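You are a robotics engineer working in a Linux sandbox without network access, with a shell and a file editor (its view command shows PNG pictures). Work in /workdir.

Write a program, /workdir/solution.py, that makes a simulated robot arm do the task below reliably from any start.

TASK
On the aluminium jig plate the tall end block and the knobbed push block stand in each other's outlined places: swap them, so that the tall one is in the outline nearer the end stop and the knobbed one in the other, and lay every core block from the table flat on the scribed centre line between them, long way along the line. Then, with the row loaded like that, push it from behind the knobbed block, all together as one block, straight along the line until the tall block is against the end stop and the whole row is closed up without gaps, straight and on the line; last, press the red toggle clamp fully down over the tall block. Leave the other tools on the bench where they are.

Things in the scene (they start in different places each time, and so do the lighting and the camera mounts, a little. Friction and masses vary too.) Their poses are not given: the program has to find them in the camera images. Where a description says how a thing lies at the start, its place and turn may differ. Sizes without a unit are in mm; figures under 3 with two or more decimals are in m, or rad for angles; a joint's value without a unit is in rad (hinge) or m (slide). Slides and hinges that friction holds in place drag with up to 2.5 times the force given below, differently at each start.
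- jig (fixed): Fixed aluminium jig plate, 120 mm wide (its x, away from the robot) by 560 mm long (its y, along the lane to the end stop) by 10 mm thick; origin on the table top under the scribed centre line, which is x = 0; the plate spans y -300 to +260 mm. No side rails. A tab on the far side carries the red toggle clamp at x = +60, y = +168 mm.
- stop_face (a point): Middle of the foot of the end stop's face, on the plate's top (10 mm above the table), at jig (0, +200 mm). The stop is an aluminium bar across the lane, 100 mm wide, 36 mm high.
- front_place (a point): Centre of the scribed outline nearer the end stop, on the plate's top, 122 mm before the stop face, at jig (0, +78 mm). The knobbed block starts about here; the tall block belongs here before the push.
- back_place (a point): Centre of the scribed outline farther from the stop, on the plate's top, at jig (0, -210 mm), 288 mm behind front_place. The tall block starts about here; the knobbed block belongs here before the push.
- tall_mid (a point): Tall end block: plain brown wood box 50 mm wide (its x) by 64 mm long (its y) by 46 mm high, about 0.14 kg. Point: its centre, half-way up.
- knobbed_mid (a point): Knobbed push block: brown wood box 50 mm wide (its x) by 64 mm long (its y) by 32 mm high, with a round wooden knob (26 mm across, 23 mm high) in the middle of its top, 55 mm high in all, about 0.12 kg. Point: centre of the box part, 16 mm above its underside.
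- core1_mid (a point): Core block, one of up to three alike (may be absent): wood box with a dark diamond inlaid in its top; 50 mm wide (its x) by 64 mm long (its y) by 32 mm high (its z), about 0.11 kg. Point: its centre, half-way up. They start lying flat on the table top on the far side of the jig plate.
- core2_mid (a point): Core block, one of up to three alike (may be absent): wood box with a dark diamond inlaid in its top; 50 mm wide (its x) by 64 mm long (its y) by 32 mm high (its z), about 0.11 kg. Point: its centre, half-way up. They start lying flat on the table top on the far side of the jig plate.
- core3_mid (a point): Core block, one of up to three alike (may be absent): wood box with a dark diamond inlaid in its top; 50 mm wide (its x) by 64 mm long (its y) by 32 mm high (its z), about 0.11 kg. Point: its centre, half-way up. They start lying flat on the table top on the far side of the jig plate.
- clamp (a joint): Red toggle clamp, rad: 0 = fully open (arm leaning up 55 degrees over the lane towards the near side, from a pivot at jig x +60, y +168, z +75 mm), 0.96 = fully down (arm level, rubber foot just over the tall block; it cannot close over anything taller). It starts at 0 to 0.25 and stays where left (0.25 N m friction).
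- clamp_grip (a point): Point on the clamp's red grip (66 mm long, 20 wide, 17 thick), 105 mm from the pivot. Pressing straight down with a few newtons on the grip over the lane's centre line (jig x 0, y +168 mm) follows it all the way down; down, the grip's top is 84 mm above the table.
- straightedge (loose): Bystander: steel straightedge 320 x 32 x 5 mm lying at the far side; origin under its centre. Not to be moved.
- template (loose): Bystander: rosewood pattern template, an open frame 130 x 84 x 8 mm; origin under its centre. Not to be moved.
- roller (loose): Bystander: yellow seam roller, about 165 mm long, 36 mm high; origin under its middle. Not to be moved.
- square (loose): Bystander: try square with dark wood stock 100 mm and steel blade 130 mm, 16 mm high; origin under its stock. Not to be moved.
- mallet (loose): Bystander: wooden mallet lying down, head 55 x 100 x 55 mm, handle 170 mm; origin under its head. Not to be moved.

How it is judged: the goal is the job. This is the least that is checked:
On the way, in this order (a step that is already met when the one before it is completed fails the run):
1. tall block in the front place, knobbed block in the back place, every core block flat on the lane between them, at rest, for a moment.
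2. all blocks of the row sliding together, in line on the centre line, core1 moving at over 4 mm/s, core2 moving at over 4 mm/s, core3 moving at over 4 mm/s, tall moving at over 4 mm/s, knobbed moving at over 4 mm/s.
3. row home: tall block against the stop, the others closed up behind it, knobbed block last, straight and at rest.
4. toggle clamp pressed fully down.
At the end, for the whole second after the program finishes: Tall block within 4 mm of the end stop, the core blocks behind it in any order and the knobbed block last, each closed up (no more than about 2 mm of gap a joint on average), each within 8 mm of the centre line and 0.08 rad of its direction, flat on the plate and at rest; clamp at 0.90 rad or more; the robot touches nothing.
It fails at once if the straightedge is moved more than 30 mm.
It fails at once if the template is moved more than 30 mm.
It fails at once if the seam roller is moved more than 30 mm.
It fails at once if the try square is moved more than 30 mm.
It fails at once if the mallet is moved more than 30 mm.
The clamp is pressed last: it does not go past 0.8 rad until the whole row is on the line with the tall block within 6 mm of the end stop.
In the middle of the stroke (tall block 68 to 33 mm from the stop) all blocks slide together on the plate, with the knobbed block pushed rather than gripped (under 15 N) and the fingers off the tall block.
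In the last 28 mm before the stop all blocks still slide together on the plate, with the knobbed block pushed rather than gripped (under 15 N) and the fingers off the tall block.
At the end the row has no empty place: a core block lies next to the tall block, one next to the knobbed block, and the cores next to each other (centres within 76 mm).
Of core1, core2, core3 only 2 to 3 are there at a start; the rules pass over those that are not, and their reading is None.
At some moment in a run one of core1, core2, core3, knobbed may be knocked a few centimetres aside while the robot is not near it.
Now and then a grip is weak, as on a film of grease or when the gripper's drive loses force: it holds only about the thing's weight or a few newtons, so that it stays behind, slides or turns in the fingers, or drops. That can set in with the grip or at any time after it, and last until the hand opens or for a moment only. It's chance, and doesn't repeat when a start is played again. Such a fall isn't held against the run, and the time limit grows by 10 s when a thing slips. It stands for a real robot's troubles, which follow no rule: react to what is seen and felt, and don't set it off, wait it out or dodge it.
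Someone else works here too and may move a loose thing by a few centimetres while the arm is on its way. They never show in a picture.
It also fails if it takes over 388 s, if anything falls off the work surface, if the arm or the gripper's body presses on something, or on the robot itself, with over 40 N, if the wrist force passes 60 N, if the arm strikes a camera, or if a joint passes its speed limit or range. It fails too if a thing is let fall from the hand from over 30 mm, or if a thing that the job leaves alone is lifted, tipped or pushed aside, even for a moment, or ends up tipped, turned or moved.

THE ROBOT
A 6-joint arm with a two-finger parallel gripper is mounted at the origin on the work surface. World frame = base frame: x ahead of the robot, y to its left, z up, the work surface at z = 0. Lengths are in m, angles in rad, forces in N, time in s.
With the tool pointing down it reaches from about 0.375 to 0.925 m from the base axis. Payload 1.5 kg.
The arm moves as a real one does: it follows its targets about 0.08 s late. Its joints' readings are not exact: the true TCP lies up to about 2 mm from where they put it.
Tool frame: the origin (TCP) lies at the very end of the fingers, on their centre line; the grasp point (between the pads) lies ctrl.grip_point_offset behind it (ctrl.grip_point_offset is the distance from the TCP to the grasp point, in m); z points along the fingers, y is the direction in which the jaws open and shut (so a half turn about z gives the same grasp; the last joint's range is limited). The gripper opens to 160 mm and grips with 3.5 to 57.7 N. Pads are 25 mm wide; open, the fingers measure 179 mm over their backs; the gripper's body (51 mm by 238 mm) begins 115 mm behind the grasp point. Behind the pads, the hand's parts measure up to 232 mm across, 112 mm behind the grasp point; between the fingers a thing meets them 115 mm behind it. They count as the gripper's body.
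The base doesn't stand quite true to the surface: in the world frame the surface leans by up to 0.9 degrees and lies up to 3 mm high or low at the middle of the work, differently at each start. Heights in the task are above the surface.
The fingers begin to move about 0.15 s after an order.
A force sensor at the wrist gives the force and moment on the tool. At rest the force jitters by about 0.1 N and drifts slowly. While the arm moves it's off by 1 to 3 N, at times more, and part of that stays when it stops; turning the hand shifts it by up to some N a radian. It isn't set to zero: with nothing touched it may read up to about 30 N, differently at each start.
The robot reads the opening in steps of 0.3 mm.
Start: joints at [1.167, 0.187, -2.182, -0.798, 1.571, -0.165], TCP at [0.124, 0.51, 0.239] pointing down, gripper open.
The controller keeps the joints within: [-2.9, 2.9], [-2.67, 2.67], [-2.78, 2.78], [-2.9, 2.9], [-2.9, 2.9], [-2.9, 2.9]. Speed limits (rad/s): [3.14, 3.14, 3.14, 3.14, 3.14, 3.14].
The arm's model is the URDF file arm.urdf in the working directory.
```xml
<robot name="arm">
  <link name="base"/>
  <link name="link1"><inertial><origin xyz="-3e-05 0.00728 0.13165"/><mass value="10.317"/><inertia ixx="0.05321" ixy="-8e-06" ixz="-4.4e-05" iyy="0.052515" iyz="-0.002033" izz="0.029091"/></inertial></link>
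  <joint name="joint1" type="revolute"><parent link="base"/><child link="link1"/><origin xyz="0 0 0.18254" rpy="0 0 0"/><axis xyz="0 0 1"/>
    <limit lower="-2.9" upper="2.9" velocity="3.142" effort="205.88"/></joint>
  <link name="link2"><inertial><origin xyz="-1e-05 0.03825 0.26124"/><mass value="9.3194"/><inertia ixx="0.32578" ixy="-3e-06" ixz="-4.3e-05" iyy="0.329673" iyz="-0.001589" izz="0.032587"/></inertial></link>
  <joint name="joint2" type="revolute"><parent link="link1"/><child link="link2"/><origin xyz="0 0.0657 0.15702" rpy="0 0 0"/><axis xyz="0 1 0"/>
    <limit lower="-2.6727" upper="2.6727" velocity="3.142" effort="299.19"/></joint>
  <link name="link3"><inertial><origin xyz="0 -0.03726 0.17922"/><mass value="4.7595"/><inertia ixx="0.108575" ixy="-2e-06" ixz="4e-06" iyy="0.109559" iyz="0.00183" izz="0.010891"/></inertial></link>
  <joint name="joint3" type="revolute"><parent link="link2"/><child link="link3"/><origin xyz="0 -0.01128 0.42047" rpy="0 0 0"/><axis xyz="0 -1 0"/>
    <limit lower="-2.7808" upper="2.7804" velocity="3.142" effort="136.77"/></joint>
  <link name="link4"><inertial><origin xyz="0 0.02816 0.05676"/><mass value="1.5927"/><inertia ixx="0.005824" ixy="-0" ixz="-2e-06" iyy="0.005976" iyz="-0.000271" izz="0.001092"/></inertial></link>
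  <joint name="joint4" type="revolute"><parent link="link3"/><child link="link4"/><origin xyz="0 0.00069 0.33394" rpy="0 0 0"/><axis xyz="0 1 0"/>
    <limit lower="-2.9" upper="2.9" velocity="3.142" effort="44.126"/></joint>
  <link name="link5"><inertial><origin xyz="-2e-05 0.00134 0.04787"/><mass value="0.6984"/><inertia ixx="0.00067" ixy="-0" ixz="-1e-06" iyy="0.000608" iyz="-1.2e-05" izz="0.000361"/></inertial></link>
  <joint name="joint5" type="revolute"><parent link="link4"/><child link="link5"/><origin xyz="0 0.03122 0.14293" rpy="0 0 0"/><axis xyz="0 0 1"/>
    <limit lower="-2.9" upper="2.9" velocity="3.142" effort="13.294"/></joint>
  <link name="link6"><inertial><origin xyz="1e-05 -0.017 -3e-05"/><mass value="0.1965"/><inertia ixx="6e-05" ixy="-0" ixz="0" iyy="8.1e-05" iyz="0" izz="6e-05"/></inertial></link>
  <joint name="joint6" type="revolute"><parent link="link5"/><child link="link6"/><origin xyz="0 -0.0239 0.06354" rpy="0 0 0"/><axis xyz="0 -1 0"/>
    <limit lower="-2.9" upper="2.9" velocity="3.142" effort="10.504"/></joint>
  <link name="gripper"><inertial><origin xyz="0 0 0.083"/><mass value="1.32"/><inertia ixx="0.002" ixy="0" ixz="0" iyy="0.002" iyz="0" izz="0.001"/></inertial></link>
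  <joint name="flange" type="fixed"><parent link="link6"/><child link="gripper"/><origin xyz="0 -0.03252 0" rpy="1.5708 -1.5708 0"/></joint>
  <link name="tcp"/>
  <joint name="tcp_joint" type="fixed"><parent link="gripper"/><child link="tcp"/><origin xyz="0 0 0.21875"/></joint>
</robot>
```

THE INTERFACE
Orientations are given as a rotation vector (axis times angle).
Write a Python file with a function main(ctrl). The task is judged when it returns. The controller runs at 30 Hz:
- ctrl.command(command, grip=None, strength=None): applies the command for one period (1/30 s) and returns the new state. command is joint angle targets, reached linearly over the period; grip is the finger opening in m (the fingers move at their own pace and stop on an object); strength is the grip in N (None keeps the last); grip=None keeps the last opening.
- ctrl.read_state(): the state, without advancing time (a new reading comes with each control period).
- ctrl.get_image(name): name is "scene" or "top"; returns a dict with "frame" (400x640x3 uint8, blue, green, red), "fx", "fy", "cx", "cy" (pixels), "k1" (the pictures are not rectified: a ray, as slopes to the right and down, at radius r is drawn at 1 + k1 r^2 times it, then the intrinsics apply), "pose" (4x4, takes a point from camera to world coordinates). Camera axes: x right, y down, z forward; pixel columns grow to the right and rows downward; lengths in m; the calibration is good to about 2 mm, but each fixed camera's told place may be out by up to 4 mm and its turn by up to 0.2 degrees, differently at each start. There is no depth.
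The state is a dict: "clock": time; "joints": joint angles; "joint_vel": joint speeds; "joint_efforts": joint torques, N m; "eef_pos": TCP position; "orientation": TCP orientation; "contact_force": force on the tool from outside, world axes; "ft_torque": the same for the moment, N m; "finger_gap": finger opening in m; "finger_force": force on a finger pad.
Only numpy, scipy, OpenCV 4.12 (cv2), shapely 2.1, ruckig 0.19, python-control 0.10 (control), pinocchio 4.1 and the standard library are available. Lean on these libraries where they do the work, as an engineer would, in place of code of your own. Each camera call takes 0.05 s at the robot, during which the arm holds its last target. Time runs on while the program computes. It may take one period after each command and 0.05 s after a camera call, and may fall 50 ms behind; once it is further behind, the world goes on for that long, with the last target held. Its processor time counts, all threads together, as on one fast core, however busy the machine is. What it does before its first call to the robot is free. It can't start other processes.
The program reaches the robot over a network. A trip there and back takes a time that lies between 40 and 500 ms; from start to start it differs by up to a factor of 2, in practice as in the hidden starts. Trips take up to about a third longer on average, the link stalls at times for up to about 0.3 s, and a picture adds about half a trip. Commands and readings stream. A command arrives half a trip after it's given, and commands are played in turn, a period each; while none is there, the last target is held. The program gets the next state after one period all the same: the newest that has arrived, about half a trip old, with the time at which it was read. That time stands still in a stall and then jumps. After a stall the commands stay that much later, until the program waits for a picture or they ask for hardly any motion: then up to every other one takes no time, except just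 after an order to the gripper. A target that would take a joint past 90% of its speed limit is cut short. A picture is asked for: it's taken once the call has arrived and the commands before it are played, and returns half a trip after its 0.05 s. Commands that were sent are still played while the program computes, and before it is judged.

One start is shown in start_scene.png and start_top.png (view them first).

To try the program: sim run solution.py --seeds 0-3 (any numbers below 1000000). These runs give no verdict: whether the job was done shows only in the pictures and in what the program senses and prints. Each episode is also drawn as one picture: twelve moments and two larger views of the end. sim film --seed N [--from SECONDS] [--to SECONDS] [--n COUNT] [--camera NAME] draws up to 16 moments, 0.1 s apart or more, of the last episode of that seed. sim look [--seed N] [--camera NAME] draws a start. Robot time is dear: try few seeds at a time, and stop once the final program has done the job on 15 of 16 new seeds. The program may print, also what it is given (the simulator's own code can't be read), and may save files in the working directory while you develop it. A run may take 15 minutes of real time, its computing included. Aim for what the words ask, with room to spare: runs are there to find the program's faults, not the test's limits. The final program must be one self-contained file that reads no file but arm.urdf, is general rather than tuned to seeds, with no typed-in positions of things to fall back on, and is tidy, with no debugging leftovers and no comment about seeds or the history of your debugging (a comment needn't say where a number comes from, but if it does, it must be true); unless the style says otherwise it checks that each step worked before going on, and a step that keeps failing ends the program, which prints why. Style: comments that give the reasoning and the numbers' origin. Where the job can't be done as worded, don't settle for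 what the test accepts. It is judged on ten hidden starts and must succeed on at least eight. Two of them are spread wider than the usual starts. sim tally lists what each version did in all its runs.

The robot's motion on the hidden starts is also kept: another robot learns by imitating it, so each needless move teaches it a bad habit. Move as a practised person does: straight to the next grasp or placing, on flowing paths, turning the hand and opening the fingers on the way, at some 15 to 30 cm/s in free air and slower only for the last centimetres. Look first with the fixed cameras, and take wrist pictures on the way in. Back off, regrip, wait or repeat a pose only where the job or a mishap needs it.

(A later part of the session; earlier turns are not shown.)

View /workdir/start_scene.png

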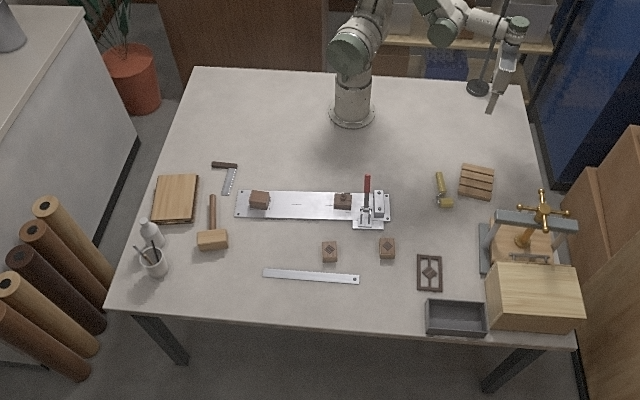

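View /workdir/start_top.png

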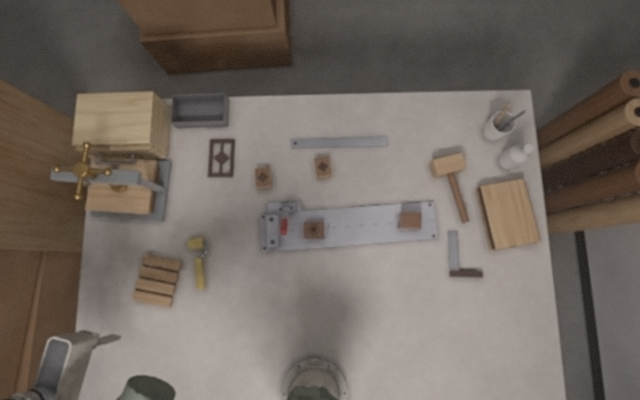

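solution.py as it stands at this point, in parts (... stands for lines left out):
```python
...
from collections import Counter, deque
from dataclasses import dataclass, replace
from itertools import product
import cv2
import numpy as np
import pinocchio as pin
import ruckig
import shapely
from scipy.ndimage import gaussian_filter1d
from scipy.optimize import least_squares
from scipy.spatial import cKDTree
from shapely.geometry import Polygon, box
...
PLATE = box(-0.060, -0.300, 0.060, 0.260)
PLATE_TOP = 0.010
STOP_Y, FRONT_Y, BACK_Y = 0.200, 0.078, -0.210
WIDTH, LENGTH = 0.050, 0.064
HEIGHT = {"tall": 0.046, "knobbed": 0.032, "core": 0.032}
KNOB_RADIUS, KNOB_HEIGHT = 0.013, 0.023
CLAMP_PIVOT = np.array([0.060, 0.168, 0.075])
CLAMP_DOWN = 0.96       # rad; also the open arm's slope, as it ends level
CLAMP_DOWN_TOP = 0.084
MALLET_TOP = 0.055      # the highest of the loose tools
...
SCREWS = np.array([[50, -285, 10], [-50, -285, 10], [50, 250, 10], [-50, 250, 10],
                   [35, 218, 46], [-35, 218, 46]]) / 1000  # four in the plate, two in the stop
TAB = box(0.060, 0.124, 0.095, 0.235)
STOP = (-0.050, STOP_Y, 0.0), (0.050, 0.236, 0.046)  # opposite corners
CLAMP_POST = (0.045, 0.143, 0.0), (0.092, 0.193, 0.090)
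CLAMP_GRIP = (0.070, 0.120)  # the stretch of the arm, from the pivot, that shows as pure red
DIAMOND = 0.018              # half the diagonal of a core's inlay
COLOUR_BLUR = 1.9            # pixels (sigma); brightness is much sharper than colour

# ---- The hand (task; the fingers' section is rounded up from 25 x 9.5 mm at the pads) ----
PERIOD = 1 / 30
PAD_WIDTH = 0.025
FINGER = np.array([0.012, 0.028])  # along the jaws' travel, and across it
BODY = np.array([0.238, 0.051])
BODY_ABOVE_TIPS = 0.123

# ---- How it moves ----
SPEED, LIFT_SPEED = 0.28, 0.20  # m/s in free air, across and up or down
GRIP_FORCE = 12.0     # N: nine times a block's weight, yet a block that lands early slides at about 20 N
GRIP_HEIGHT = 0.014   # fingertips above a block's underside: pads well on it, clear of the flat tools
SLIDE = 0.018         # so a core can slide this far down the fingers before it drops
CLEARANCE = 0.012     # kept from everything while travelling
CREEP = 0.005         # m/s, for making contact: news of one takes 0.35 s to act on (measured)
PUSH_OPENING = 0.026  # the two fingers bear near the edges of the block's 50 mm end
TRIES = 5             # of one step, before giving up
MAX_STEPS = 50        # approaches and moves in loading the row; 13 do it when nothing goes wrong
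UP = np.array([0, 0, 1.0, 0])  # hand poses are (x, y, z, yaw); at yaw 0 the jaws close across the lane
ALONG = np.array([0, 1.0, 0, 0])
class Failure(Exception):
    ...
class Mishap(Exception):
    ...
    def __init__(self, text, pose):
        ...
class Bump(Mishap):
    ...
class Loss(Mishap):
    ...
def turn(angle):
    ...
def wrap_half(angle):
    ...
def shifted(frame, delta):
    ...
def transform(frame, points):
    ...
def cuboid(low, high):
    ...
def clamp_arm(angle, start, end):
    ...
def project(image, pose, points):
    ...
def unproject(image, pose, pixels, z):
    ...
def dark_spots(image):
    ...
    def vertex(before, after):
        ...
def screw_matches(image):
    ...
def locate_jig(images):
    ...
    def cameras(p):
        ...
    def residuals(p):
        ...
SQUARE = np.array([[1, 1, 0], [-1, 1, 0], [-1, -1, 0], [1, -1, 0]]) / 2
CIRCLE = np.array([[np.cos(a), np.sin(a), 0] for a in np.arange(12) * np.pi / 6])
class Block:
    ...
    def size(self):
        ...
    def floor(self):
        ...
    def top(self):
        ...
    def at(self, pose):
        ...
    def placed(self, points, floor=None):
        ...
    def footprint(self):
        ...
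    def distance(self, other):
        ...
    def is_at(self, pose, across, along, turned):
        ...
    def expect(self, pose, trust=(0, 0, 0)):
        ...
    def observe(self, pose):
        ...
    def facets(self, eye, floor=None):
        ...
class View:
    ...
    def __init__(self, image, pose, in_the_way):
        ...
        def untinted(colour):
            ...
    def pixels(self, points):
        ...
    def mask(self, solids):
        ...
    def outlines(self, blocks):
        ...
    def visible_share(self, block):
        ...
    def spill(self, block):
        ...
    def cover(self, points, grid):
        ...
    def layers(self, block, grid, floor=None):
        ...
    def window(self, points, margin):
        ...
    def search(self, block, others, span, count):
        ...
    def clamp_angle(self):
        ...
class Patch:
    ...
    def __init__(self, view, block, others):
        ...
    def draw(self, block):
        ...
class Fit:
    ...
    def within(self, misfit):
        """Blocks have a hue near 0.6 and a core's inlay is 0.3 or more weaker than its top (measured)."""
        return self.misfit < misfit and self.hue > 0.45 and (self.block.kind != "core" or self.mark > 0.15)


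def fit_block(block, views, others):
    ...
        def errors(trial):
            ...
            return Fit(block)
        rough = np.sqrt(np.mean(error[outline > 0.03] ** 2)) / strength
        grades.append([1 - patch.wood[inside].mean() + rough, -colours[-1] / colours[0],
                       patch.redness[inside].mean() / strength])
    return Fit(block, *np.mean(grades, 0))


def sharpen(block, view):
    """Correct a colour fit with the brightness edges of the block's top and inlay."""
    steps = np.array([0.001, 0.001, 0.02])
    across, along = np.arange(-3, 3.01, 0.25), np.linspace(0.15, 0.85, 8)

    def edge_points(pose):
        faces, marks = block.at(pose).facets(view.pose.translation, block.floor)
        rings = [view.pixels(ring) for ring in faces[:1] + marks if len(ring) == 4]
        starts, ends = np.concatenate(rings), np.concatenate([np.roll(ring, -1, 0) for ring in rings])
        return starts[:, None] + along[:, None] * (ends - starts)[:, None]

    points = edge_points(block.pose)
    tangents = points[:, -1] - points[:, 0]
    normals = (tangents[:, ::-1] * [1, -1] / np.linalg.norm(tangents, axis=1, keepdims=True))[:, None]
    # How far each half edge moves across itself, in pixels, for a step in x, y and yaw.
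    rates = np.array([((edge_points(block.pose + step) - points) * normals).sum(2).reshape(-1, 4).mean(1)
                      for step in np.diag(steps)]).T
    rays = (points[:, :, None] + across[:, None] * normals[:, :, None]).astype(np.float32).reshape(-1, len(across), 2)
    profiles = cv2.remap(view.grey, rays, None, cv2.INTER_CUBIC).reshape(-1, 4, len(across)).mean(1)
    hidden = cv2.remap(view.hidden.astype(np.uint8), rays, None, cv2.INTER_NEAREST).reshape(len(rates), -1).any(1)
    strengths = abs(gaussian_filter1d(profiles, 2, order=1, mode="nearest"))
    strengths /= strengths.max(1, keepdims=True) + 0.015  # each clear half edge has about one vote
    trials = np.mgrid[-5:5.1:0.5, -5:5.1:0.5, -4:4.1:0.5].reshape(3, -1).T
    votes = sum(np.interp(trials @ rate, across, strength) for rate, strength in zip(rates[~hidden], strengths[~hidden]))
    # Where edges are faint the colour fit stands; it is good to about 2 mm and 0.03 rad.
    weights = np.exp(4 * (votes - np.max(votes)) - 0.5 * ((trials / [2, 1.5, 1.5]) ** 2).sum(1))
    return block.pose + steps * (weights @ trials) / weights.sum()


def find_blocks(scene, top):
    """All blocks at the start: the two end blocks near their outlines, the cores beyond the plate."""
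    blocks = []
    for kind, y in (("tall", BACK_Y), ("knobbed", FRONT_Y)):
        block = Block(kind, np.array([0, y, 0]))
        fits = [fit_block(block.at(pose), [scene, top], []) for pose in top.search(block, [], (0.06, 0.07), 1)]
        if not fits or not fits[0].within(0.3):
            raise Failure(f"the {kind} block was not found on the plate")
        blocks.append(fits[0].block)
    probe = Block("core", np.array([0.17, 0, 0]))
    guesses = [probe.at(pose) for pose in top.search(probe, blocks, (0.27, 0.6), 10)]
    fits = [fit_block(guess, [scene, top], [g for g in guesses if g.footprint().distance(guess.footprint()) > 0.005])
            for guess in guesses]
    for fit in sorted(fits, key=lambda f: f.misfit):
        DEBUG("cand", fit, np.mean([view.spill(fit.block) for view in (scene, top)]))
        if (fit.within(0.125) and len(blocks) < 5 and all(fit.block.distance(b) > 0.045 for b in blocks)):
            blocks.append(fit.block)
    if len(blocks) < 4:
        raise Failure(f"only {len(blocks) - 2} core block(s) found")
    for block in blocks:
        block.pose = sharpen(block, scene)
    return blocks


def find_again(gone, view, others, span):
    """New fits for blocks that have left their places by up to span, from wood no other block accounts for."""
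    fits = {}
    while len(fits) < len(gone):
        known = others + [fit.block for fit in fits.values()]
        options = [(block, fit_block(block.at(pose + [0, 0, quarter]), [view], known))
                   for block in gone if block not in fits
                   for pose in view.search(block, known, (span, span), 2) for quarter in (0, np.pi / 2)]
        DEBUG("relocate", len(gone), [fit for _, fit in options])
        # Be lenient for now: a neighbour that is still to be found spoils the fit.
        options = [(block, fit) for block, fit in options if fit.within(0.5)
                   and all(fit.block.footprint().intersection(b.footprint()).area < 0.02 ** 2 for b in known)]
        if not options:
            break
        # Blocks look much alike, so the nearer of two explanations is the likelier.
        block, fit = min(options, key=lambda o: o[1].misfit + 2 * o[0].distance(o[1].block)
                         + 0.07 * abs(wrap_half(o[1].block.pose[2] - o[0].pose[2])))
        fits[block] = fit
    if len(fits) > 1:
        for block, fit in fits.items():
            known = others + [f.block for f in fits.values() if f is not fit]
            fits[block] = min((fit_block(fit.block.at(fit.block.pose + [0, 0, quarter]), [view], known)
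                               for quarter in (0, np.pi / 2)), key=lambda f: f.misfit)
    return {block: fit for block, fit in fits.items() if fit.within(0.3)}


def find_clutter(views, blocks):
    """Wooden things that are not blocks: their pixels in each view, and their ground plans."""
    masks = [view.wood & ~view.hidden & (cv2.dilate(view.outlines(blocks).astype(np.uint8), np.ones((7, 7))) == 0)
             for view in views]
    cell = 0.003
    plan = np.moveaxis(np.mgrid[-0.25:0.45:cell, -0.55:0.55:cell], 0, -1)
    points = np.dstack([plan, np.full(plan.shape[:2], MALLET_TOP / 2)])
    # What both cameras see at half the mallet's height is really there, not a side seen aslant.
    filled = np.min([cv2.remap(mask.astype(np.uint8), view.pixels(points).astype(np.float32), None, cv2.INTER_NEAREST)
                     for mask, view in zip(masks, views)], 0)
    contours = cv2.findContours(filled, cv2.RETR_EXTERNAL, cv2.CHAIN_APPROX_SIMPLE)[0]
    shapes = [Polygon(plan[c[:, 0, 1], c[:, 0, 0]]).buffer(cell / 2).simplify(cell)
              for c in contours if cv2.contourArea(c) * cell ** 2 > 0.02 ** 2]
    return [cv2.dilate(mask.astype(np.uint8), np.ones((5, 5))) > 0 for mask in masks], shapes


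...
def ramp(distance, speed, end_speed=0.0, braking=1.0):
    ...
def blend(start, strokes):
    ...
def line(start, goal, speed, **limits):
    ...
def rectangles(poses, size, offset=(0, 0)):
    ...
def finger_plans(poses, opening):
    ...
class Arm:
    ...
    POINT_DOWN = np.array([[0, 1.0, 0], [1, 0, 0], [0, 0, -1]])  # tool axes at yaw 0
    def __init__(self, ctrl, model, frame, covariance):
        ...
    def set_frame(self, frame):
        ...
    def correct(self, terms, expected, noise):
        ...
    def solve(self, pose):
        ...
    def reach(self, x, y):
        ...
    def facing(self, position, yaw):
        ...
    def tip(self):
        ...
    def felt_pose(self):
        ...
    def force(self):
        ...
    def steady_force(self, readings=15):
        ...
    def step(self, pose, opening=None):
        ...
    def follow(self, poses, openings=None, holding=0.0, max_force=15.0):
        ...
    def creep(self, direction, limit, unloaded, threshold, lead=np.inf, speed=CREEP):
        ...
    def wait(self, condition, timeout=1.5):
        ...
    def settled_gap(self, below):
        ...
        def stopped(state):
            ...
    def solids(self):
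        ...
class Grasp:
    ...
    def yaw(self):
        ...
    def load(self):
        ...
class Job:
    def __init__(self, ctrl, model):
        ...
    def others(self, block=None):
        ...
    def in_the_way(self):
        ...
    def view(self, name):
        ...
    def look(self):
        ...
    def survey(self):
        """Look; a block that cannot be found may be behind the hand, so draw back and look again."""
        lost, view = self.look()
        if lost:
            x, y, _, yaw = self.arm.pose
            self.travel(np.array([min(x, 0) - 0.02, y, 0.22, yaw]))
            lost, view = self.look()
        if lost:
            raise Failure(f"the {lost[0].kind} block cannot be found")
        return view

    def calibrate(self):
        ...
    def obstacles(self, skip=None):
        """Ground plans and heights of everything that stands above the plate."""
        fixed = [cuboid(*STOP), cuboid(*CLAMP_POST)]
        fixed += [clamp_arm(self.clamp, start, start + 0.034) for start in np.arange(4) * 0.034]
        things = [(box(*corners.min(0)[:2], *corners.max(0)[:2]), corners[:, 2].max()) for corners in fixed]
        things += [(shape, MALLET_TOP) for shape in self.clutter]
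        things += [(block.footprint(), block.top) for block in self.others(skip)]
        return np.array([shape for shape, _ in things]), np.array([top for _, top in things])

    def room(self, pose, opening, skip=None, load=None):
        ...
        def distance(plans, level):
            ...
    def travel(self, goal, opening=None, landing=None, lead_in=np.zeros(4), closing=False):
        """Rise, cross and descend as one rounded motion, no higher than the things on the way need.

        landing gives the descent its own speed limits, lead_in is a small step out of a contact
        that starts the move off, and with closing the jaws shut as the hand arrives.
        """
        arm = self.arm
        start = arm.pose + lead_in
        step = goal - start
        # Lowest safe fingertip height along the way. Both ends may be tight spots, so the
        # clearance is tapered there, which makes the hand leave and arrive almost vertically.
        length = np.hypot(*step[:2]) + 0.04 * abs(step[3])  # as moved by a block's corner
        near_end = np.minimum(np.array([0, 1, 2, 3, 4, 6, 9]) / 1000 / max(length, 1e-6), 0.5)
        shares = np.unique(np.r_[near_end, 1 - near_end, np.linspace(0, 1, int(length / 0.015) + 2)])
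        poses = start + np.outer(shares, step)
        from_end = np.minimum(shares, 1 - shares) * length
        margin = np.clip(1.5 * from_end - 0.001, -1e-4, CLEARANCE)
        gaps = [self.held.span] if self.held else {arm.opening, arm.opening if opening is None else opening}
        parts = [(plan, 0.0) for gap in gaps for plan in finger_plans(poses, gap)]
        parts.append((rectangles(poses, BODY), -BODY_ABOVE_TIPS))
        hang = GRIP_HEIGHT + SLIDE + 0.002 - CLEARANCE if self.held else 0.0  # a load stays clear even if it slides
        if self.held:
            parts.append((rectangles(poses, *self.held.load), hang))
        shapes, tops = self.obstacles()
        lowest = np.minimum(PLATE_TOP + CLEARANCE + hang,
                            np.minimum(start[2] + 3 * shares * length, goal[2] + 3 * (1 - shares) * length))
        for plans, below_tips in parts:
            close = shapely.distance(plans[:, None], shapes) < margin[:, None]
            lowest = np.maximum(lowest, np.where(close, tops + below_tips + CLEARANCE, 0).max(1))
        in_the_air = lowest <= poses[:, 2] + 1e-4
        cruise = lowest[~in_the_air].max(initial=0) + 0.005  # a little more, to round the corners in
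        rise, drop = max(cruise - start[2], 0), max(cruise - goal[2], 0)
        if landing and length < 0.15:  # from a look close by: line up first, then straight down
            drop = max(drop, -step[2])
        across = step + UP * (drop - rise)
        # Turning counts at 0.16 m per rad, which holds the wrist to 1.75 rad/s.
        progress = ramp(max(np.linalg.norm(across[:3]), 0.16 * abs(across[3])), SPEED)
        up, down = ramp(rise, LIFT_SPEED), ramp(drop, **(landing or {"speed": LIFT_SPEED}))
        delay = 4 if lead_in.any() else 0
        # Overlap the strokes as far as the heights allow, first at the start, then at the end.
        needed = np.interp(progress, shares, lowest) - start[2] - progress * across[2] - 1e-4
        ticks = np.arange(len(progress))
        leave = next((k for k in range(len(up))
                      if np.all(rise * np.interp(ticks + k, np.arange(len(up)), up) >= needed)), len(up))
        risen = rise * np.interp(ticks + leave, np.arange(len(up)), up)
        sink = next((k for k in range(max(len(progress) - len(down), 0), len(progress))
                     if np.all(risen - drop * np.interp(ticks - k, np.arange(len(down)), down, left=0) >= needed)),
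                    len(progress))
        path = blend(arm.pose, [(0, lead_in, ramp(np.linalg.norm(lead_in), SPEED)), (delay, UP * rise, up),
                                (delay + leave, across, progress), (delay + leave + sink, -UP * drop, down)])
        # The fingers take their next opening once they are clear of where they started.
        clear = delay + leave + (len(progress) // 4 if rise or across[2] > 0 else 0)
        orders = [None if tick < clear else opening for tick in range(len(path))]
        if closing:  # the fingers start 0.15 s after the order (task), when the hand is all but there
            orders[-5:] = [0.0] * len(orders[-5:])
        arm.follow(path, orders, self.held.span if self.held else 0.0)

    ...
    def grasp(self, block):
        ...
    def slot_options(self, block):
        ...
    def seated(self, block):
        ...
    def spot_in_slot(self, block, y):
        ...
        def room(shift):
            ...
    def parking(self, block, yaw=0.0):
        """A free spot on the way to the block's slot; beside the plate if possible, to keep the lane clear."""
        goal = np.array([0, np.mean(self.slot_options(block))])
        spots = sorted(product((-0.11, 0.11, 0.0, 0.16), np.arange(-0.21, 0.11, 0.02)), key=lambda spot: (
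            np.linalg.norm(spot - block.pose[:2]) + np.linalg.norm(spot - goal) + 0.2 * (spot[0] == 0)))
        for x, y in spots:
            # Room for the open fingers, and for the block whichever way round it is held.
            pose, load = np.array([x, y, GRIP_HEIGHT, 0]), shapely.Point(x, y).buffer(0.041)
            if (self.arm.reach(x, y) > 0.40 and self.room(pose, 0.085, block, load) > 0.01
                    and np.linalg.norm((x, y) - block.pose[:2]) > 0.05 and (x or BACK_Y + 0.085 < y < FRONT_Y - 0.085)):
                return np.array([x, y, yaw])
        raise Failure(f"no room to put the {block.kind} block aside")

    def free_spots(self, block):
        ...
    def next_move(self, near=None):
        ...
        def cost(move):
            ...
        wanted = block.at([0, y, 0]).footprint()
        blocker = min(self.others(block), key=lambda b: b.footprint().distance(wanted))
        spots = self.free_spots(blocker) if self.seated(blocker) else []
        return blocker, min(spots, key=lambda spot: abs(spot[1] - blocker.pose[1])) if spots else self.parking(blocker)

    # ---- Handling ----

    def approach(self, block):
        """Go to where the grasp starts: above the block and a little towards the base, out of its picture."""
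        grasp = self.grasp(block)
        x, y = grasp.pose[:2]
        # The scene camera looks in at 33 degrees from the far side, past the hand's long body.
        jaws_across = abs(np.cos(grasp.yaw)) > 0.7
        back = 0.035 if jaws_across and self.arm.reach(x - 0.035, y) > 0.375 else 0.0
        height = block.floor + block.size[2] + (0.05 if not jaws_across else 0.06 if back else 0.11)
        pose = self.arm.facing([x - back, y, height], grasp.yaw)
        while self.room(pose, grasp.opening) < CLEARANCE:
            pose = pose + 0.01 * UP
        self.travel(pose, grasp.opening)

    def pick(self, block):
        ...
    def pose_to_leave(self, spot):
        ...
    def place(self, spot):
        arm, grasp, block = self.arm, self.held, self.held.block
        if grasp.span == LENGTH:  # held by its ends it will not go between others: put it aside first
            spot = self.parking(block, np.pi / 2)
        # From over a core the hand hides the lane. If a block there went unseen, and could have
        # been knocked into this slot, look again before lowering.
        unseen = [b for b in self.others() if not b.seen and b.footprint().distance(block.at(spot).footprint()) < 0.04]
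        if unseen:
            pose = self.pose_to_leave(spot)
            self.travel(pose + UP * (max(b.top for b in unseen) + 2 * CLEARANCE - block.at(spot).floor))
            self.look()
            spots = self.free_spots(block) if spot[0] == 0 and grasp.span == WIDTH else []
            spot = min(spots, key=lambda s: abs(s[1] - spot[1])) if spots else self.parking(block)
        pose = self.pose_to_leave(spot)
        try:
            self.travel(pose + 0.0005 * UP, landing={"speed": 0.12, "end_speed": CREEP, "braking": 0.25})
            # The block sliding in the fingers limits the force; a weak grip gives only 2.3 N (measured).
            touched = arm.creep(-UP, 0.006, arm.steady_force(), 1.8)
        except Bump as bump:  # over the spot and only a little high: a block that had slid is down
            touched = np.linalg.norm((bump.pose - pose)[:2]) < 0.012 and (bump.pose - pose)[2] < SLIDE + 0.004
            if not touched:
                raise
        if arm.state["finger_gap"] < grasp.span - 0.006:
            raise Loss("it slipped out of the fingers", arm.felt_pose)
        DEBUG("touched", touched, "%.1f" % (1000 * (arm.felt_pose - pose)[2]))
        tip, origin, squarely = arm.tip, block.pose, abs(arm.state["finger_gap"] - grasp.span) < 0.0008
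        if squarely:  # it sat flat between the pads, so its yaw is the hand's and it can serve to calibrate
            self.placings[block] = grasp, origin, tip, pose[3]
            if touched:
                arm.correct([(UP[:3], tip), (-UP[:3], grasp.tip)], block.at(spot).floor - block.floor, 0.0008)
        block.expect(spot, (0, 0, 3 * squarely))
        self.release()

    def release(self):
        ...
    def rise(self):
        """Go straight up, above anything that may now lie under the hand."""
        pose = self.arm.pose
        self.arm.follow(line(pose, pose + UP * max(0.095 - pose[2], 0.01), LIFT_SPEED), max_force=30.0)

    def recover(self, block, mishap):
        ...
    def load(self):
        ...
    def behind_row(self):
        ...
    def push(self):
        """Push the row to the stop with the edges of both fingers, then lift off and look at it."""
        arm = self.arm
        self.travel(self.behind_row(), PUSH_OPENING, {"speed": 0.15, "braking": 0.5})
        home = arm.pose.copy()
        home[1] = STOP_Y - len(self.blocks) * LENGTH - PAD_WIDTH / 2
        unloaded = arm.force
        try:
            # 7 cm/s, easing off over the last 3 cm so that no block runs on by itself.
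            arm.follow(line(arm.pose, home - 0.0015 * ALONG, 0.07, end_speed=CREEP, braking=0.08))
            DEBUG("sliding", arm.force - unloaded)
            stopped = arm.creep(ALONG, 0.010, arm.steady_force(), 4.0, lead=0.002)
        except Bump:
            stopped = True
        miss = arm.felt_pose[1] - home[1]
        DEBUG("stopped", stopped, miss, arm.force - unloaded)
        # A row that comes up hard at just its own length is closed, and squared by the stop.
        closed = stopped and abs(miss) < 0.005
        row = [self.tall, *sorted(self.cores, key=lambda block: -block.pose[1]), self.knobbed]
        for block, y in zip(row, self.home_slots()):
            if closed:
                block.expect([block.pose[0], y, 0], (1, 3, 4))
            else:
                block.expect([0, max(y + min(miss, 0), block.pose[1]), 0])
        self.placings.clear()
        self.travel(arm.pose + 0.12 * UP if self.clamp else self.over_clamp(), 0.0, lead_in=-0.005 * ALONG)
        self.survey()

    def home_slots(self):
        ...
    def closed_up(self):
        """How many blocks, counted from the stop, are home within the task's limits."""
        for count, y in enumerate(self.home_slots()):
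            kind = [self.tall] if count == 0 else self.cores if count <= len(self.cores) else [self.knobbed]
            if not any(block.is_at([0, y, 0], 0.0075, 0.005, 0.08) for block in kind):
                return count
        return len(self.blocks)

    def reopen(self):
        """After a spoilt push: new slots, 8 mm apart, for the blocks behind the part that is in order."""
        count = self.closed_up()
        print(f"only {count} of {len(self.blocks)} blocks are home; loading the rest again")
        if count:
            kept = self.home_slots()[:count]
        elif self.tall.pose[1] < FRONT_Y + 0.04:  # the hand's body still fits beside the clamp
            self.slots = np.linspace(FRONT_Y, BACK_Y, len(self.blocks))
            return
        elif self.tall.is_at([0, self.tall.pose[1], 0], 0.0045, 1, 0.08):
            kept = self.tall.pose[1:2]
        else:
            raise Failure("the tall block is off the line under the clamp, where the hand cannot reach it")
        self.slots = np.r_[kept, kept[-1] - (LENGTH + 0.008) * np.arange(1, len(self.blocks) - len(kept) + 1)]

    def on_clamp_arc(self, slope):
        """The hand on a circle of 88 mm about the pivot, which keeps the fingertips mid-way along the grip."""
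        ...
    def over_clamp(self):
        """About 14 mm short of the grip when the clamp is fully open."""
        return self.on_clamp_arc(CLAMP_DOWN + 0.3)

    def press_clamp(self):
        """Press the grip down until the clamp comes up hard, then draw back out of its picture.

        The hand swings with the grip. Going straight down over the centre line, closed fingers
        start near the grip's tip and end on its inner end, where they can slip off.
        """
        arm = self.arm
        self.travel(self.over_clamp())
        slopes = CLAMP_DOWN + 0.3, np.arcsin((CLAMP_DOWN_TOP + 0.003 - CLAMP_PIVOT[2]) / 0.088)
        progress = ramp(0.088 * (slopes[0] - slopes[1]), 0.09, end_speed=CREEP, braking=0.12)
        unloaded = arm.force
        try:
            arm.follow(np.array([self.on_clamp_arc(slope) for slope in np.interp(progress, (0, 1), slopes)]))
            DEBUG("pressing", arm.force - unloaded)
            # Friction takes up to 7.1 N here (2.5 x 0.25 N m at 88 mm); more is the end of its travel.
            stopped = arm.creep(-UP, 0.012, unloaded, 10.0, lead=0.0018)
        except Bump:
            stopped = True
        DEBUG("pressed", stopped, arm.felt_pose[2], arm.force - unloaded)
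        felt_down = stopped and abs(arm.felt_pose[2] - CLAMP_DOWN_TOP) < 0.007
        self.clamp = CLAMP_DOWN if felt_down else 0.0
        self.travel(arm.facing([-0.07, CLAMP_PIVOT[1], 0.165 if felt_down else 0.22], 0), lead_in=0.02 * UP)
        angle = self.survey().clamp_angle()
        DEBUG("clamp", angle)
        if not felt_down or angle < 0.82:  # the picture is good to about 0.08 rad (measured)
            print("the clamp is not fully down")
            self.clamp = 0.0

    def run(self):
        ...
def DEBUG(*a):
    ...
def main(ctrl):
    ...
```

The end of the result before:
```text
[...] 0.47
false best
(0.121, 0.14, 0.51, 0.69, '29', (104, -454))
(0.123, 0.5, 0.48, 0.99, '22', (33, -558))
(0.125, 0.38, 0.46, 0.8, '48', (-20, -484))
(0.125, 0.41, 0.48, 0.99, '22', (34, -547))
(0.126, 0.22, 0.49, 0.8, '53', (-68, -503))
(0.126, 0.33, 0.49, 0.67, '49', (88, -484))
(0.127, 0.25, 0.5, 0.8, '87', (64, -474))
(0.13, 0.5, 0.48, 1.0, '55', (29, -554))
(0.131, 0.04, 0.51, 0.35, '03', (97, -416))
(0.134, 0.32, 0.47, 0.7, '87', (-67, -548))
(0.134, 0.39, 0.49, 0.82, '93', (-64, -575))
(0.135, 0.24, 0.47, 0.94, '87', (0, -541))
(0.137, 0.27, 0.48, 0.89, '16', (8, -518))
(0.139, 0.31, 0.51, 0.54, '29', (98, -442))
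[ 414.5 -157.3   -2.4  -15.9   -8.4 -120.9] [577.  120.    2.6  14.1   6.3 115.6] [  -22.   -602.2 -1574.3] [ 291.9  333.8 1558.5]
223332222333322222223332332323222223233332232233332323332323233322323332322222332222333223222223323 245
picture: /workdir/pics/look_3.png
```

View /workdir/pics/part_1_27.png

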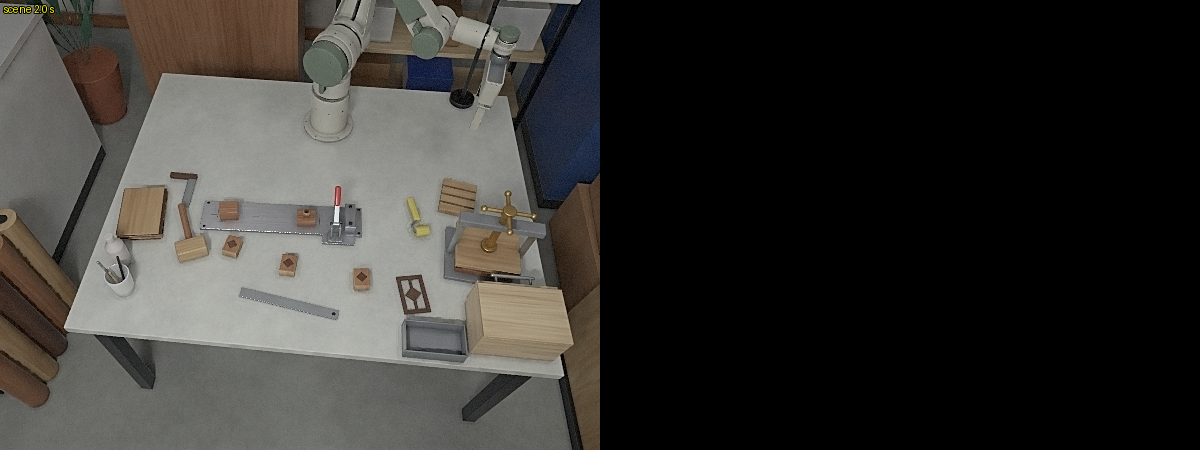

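```bash
cd /workdir; python - <<'E'
import sys; sys.path.insert(0,'.')
import solution as S,pickle,numpy as np,cv2,pinocchio as pin
d=pickle.load(open('data/s51.pkl','rb')); ims={n:d[n] for n in('top','scene')}
T,P,c=S.locate_jig(ims); R=[]
for n in ims:
    v=S.View(ims[n],c[n],[]); o=v.pixels(np.array([.1,0,0])).astype(int)-[150,60]; sl=np.s_[o[1]:o[1]+120,o[0]:o[0]+300]
    R.append(np.hstack([ims[n]['frame'][sl],np.dstack([v.wood[sl]*np.uint8(255)]*3)]))
cv2.imwrite('pics/b.png',cv2.resize(np.vstack(R),None,fx=3,fy=3))
np.set_printoptions(precision=1,suppress=True,linewidth=200)
L=pickle.load(open('data/r27.pkl','rb'))['steps']
for s in L:
    if 47.4<s[5]<49.2: print('%.2f'%s[5],s[0][:3]*1000,s[1][:3]*1000,s[2]-L[0][2],'%.1f %.1f'%(s[3]*1000,s[4]))
E
```

View /workdir/pics/b.png

```text
47.42 [  -0.  -132.6   20. ] [  -0.2 -134.6   20.3] [ 0.3 -4.5 -1.4] 25.9 2.4
47.45 [  -0.  -132.6   20. ] [  -0.3 -134.6   20.4] [ 0.1 -4.9 -1.6] 25.9 2.6
47.49 [  -0.  -132.6   20. ] [  -0.3 -134.6   20.4] [ 0.  -5.7 -1.7] 25.9 3.0
47.52 [  -0.  -132.6   20. ] [  -0.4 -134.6   20.5] [-0.1 -5.9 -1.7] 25.9 3.1
47.56 [  -0.  -132.7   20. ] [  -0.3 -134.6   20.5] [-0.  -6.1 -1.7] 25.9 3.2
47.58 [  -0.  -132.9   20. ] [  -0.3 -134.6   20.5] [-0.  -6.  -1.7] 25.9 3.1
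47.61 [  -0.  -133.6   20. ] [  -0.3 -134.6   20.5] [-0.1 -6.  -1.6] 25.9 3.1
47.66 [  -0.  -134.6   20. ] [  -0.3 -134.6   20.5] [-0.1 -6.1 -1.7] 25.9 3.1
47.67 [  -0.  -135.7   20. ] [  -0.3 -134.6   20.5] [-0.1 -6.  -1.6] 25.9 3.1
47.69 [  -0.  -136.7   20.3] [  -0.3 -134.6   20.5] [-0.1 -6.  -1.6] 25.9 3.1
47.77 [  -0.  -137.3   21.1] [  -0.4 -134.6   20.5] [-0.1 -6.1 -1.7] 25.9 3.1
47.80 [  -0.  -137.6   22.7] [  -0.3 -134.6   20.5] [-0.1 -6.  -1.7] 25.9 3.1
47.82 [  -0.  -137.6   25.2] [  -0.3 -134.6   20.5] [-0.1 -6.  -1.7] 25.9 3.1
47.84 [  -0.  -137.6   28.8] [  -0.3 -134.6   20.5] [-0.  -6.  -1.7] 25.9 3.1
47.89 [  -0.  -137.6   33.5] [  -0.4 -134.6   20.5] [-0.1 -6.1 -1.8] 25.9 3.1
47.92 [  -0.  -137.6   39. ] [  -0.3 -134.6   20.5] [-0.2 -5.5 -1.7] 25.9 3.0
47.96 [  -0.  -137.6   45.1] [  -0.2 -134.6   20.4] [-0.2 -3.9 -1.5] 25.9 2.3
47.99 [  -0.  -137.6   51.6] [  -0.1 -134.6   20.2] [ 0.1 -2.3 -1.2] 25.9 1.4
48.02 [   0.  -137.6   58.2] [  -0.1 -134.6   19.9] [ 0.2 -1.4 -1.5] 25.9 0.8
48.05 [   0.  -137.3   64.7] [  -0.3 -134.6   20. ] [ 0.4 -0.6 -2. ] 25.9 0.5
48.08 [   0.1 -136.5   71.3] [  -0.6 -134.7   20.5] [ 0.8 -0.3 -2.4] 25.9 0.6
48.09 [   0.3 -134.9   77.9] [  -0.8 -134.9   21.1] [ 0.4 -0.6 -2.4] 25.9 0.6
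48.12 [   0.6 -132.4   84.5] [  -1.1 -135.3   23.2] [ 0.2 -1.4 -2.8] 25.9 1.0
48.18 [   1.  -128.8   91.1] [  -1.1 -136.5   30.1] [ 0.2 -2.7 -2.6] 25.9 1.6
48.22 [   1.5 -124.    97.7] [  -0.9 -137.1   35.7] [ 0.1 -3.8 -1.9] 25.9 1.6
48.26 [   2.1 -118.2  104.3] [  -0.5 -137.3   43.7] [-0.7 -2.9 -1.5] 25.9 1.3
48.30 [   2.8 -111.4  110.8] [   0.1 -136.5   52.2] [-1.  -0.9 -0.8] 25.9 0.0
48.33 [   3.7 -103.5  117.4] [   0.6 -135.8   59.2] [-0.4  0.6 -0.9] 25.9 0.0
48.35 [  4.6 -95.  124. ] [   0.7 -135.6   62.7] [-0.3 -0.  -0.1] 25.9 0.0
48.38 [  5.6 -86.  130.6] [   0.7 -135.6   69.8] [-0.6 -0.8  0. ] 25.9 0.0
48.42 [  6.6 -76.8 137.2] [   0.8 -134.9   78.5] [-0.8 -1.1 -0.2] 25.9 0.0
48.46 [  7.6 -67.6 143.8] [   1.5 -133.1   85.3] [-0.1 -1.1  1.7] 25.9 0.0
48.49 [  8.6 -58.4 150.4] [   1.9 -130.2   91.3] [ 1.  -2.1  0.5] 25.9 0.0
48.52 [  9.6 -49.2 157. ] [   1.7 -127.2   95.5] [ 0.4 -2.9 -0.2] 25.9 0.0
48.54 [ 10.6 -40.  163.5] [   1.5 -123.4   99.9] [-0.9 -2.4 -1.2] 25.9 0.0
48.57 [ 11.6 -30.8 170.1] [   1.8 -118.9  104.6] [-1.  -2.  -0.7] 25.9 0.0
48.62 [ 12.6 -21.6 176.7] [   3.3 -106.2  116.3] [-0.4 -0.8 -0.3] 25.9 0.0
48.65 [ 13.6 -12.4 183.2] [   3.9 -100.   121.3] [-1.  -0.7 -0.5] 25.9 0.0
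48.68 [ 14.6  -3.2 189.3] [  4.8 -91.  127.9] [-0.6 -0.1  0.1] 25.9 0.0
48.71 [ 15.5   6.  194.8] [  5.4 -84.  132.8] [-0.8  0.2  0.4] 25.9 0.0
48.74 [ 16.5  15.2 199.5] [  6.3 -74.4 139.4] [-0.1  0.3  0.6] 25.9 0.0
48.79 [ 17.5  24.4 203.1] [  7.7 -60.2 149.2] [-1.   0.9 -0.1] 21.5 0.0
48.83 [ 18.5  33.6 205.6] [  8.6 -50.9 155.8] [ 0.1  0.9 -0.4] 16.4 0.0
48.85 [ 19.5  42.8 207.2] [  9.3 -43.8 160.8] [-0.6  0.6  0.2] 11.9 0.0
48.88 [ 20.5  52.  208. ] [ 10.3 -34.5 167.4] [-0.9  0.8 -0.3] 6.1 0.0
48.91 [ 21.5  61.2 208.2] [ 10.9 -27.6 172.4] [-0.3  0.8 -0.4] 3.8 0.0
48.93 [ 22.5  70.4 208.3] [ 11.4 -20.5 177.1] [-1.   0.2 -0.1] 2.0 0.0
49.00 [ 23.5  79.6 208.3] [ 12.9  -1.8 189.6] [0.1 1.9 0. ] 0.7 0.0
49.03 [ 24.5  88.8 208.3] [ 14.2   7.2 195.6] [0.3 0.7 0.4] 0.3 0.0
49.07 [ 25.5  98.  208.3] [ 15.8  16.2 201.1] [0.5 1.  1.2] 0.3 0.0
49.10 [ 26.5 107.2 208.3] [ 17.3  25.3 205.5] [0.3 0.2 1.5] 0.3 0.0
49.12 [ 27.5 116.4 208.3] [ 18.3  32.1 208. ] [0.4 0.3 1.5] 0.3 0.0
49.16 [ 28.5 125.4 208.3] [ 19.5  41.2 210.2] [0.6 0.2 1.3] 0.3 0.0
49.17 [ 29.4 133.9 208.3] [ 19.9  45.8 210.8] [0.3 0.3 1.6] 0.3 0.0
```

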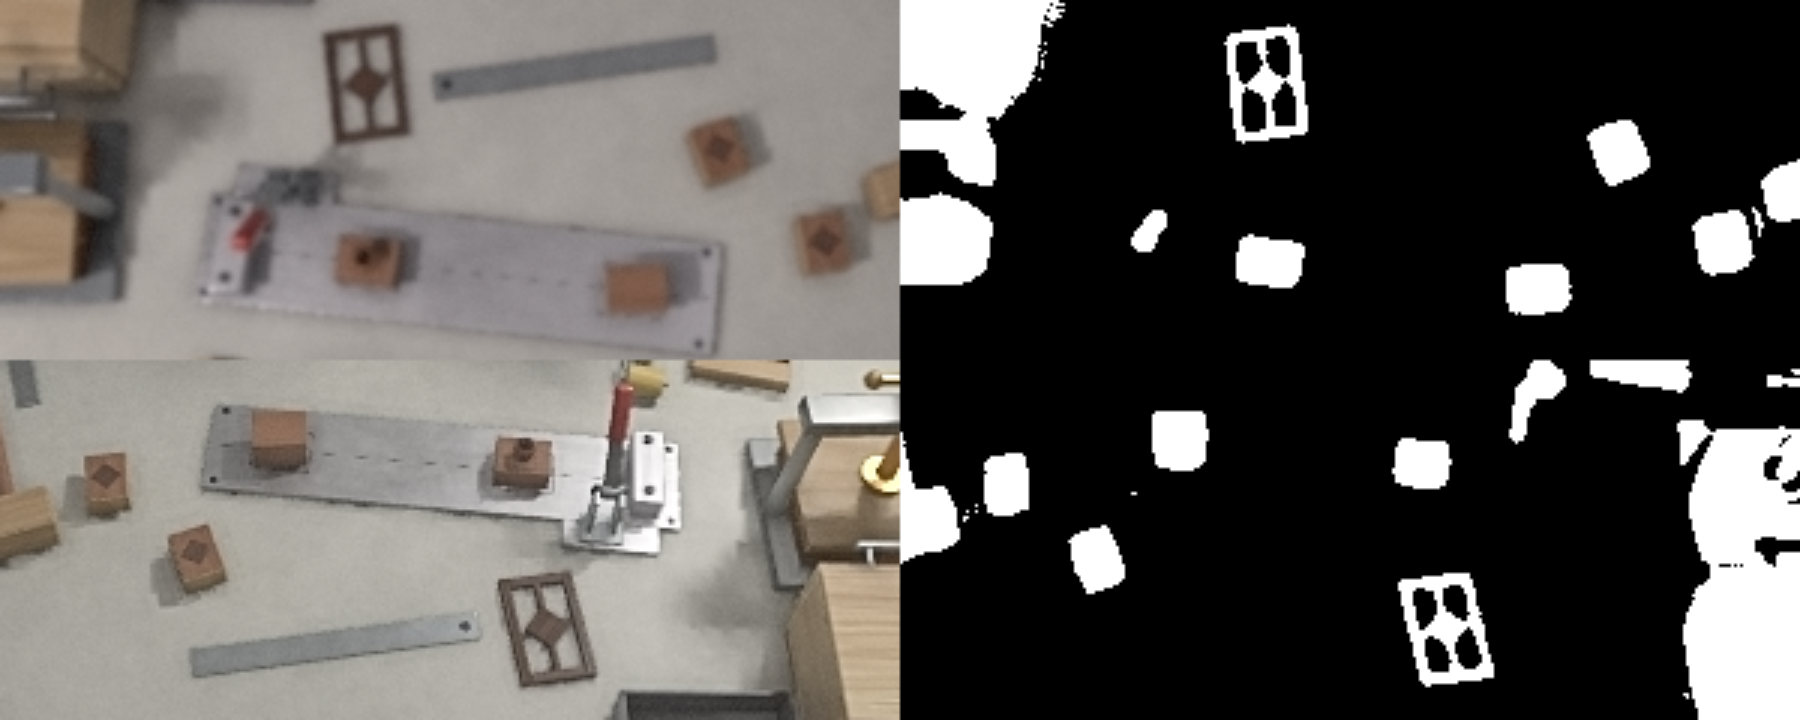

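```bash
cd /workdir; python - <<'E'
exec(open('dev/ed.py').read())
between('    probe = Block("core"','    if len(blocks) < 4:','''    # The band searched is generous: it is the inlay and the size that tell a core, not its place.
    probe = Block("core", np.array([0.17, 0, 0]))
    guesses = [probe.at(pose) for pose in top.search(probe, blocks, (0.27, 0.6), 10)]
    guesses = [guess for guess in guesses if top.spill(guess) < 0.5]
    fits = [min(fit_both_ways(guess, [scene, top], [g for g in guesses if g.distance(guess) > 0.06]),
                key=lambda fit: fit.misfit) for guess in guesses]
    for fit in sorted(fits, key=lambda fit: fit.misfit):
        DEBUG("cand", fit, np.mean([view.spill(fit.block) for view in (scene, top)]))
        # Around a core there is next to no wood; on the mallet or a board, 0.3 or more (measured).
        alone = np.mean([view.spill(fit.block) for view in (scene, top)]) < 0.2
        if fit.within(0.2) and alone and len(blocks) < 5 and all(fit.block.distance(b) > 0.045 for b in blocks):
            blocks.append(fit.block)
''')
rep('''        fits = [fit_block(block.at(pose), [scene, top], []) for pose in top.search(block, [], (0.06, 0.07), 1)]
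        if not fits or not fits[0].within(0.3):
            raise Failure(f"the {kind} block was not found on the plate")
        blocks.append(fits[0].block)
''','''        fits = [fit for pose in top.search(block, [], (0.06, 0.07), 1)
                for fit in fit_both_ways(block.at(pose), [scene, top], []) if fit.within(0.3)]
        if not fits:
            raise Failure(f"the {kind} block was not found on the plate")
        blocks.append(min(fits, key=lambda fit: fit.cost(block)).block)
''')
rep('''def sharpen(''','''def fit_both_ways(block, views, others):
    """An outline alone leaves it open which way is the long one, so fit both."""
    return [fit_block(block.at(block.pose + [0, 0, quarter]), views, others) for quarter in (0, np.pi / 2)]


def sharpen(''')
rep('''self.mark > 0.15)
''','''self.mark > 0.12)

    def cost(self, expected):
        """Blocks look much alike, so of two explanations the one nearer the expected pose is the likelier."""
        turned = abs(wrap_half(self.block.pose[2] - expected.pose[2]))
        return self.misfit + 2 * self.block.distance(expected) + 0.07 * turned
''')
rep("inlay is 0.3 or more weaker","inlay is over 0.2 weaker")
between("        options = [(block, fit_block(","        DEBUG(\"relocate\"",'''        options = [(block, fit) for block in gone if block not in fits
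                   for pose in view.search(block, known, (span, span), 2)
                   for fit in fit_both_ways(block.at(pose), [view], known)]
''')
between("        # Blocks look much alike, so the nearer","    return {block: fit for",'''        block, fit = min(options, key=lambda option: option[1].cost(option[0]))
        fits[block] = fit
    if len(fits) > 1:
        for block, fit in fits.items():
            known = others + [f.block for f in fits.values() if f is not fit]
            fits[block] = min(fit_both_ways(fit.block, [view], known), key=lambda f: f.cost(block))
''')
rep("np.mgrid[-0.25:0.45:cell, -0.55:0.55:cell]","np.mgrid[-0.25:0.45:cell, -0.65:0.65:cell]")
rep("clamp_arm(self.clamp, start, start + 0.034) for start in np.arange(4) * 0.034","clamp_arm(self.clamp, start, start + 0.018) for start in np.arange(7) * 0.018")
rep('''        delay = 4 if lead_in.any() else 0
''','''        first = ramp(np.linalg.norm(lead_in), SPEED)
        delay = len(first) - 1
''')
rep("(0, lead_in, ramp(np.linalg.norm(lead_in), SPEED))","(0, lead_in, first)")
between("        # From over a core the hand hides","            self.look()\n            spots",'''        # A neighbour may have been knocked into the slot since it was last seen (knocks went up to
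        # 70 mm, measured; the tall block is never knocked, task): look from above before lowering.
        neighbours = [b for b in self.others() if b.floor and b is not self.tall
                      and b.footprint().distance(block.at(spot).footprint()) < 0.075]
        if block in self.cores and spot[0] == 0 and neighbours:
            self.travel(self.pose_to_leave(spot) + UP * (max(b.top for b in neighbours) + 2 * CLEARANCE - PLATE_TOP))
''')
rep("spots = self.free_spots(block) if spot[0] == 0 and grasp.span == WIDTH else []","spots = self.free_spots(block)")
rep("LIFT_SPEED), max_force=30.0)","LIFT_SPEED), max_force=np.inf)")
between("        closed = stopped and","        self.placings.clear()",'''        closed = stopped and abs(miss) < 0.012
        row = [self.tall, *sorted(self.cores, key=lambda block: -block.pose[1]), self.knobbed]
        for block, y in zip(row, self.home_slots()):
            if closed:  # the picture still has the last word on gaps; the tall block is half hidden in it
                block.expect([block.pose[0], y, 0], (2, 3 * (block is self.tall), 4))
            else:
                block.expect([0, max(y + min(miss, 0), block.pose[1]), 0])
''')
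rep("        self.travel(arm.pose + 0.12 * UP if self.clamp else self.over_clamp(), 0.0, lead_in=-0.005 * ALONG)\n","""        # Back right off before rising, or the fingers' friction lifts the knobbed block.
        away = arm.pose + 0.12 * UP - 0.012 * ALONG if self.clamp else self.over_clamp()
        self.travel(away, 0.0, lead_in=-0.012 * ALONG)
""")
rep("block.is_at([0, y, 0], 0.0075, 0.005, 0.08)","block.is_at([0, y, 0], 0.0075, 0.0035, 0.08)")
rep('''len(self.blocks) - len(kept) + 1)]
''','''len(self.blocks) - len(kept) + 1)]
        if self.knobbed.is_at([0, self.knobbed.pose[1], 0], 0.0045, 1, 0.08):  # further back will do as well
            self.slots[-1] = min(self.slots[-1], self.knobbed.pose[1])
''')
rep('''        """About 14 mm short of the grip when the clamp is fully open."""
        return self.on_clamp_arc(CLAMP_DOWN + 0.3)''','''        return self.on_clamp_arc(ARC_START)''')
rep("slopes = CLAMP_DOWN + 0.3, ","slopes = ARC_START, ")
rep("TRIES = 5 ","ARC_START = 1.38      # rad above level: the clamp stroke starts about 25 mm short of the open grip\nTRIES = 5 ")
rep("        self.travel(arm.facing([-0.07, CLAMP_PIVOT[1], 0.165 if felt_down else 0.22], 0), lead_in=0.02 * UP)\n","""        self.travel(self.lookout(np.array([-0.03, CLAMP_PIVOT[1], 0.225 if felt_down else 0.27]), 0, 0.04),
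                    lead_in=0.015 * UP)
""")
between("    def approach(self, block):","        while self.room(pose",'''    def lookout(self, position, yaw, back):
        """A pose that clears the scene camera's line of sight as well as position does, but lower.

        That camera looks in from the far side at 33 degrees from the vertical (measured), so each
        millimetre towards the base, as far as the arm's reach allows, is worth 1.5 mm of height.
        """
        back = np.clip(self.arm.reach(*position[:2]) - MIN_REACH, 0, back)
        return self.arm.facing(position - back * np.array([1, 0, 1.5]), yaw)

    def approach(self, block):
        """Go to where the grasp starts: above the block, but not in front of it in the picture."""
        grasp = self.grasp(block)
        top = np.r_[grasp.pose[:2], block.floor + block.size[2]]
        if abs(np.cos(grasp.yaw)) > 0.7:  # the hand's long body points at the camera
            pose = self.lookout(top + [0, 0, 0.115], grasp.yaw, 0.035)
        else:
            pose = self.arm.facing(top + [0, 0, 0.055], grasp.yaw)
''')
rep("PAD_WIDTH = 0.025\n","MIN_REACH = 0.375\nPAD_WIDTH = 0.025\n")
rep("self.arm.reach(x, y) > 0.40 and","self.arm.reach(x, y) > MIN_REACH + 0.025 and")
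rep("np.array([min(x, 0) - 0.02, y, 0.22, yaw])","self.lookout(np.array([0, y, 0.27]), yaw, 0.04)")
rep("            x, y, _, yaw = self.arm.pose\n","            _, y, _, yaw = self.arm.pose\n")
save()
E
sed -i 's/JP.append/PX.append((round(j.arm.frame.translation[0]*1000),round(j.arm.frame.translation[1]*1000),f[6:8]));JP.append/; s/N=\[\];/N=[];PX=[];/' dev/t5.py; echo "print(sorted(PX)[:6],sorted(PX)[-3:])" >> dev/t5.py; OMP_NUM_THREADS=1 python dev/t5.py
```

```text
  File "/workdir/dev/t5.py", line 26
    print(''.join(map(str,N)),sum(N))print(sorted(PX)[:6],sorted(PX)[-3:])
                                     ^^^^^
SyntaxError: invalid syntax
```

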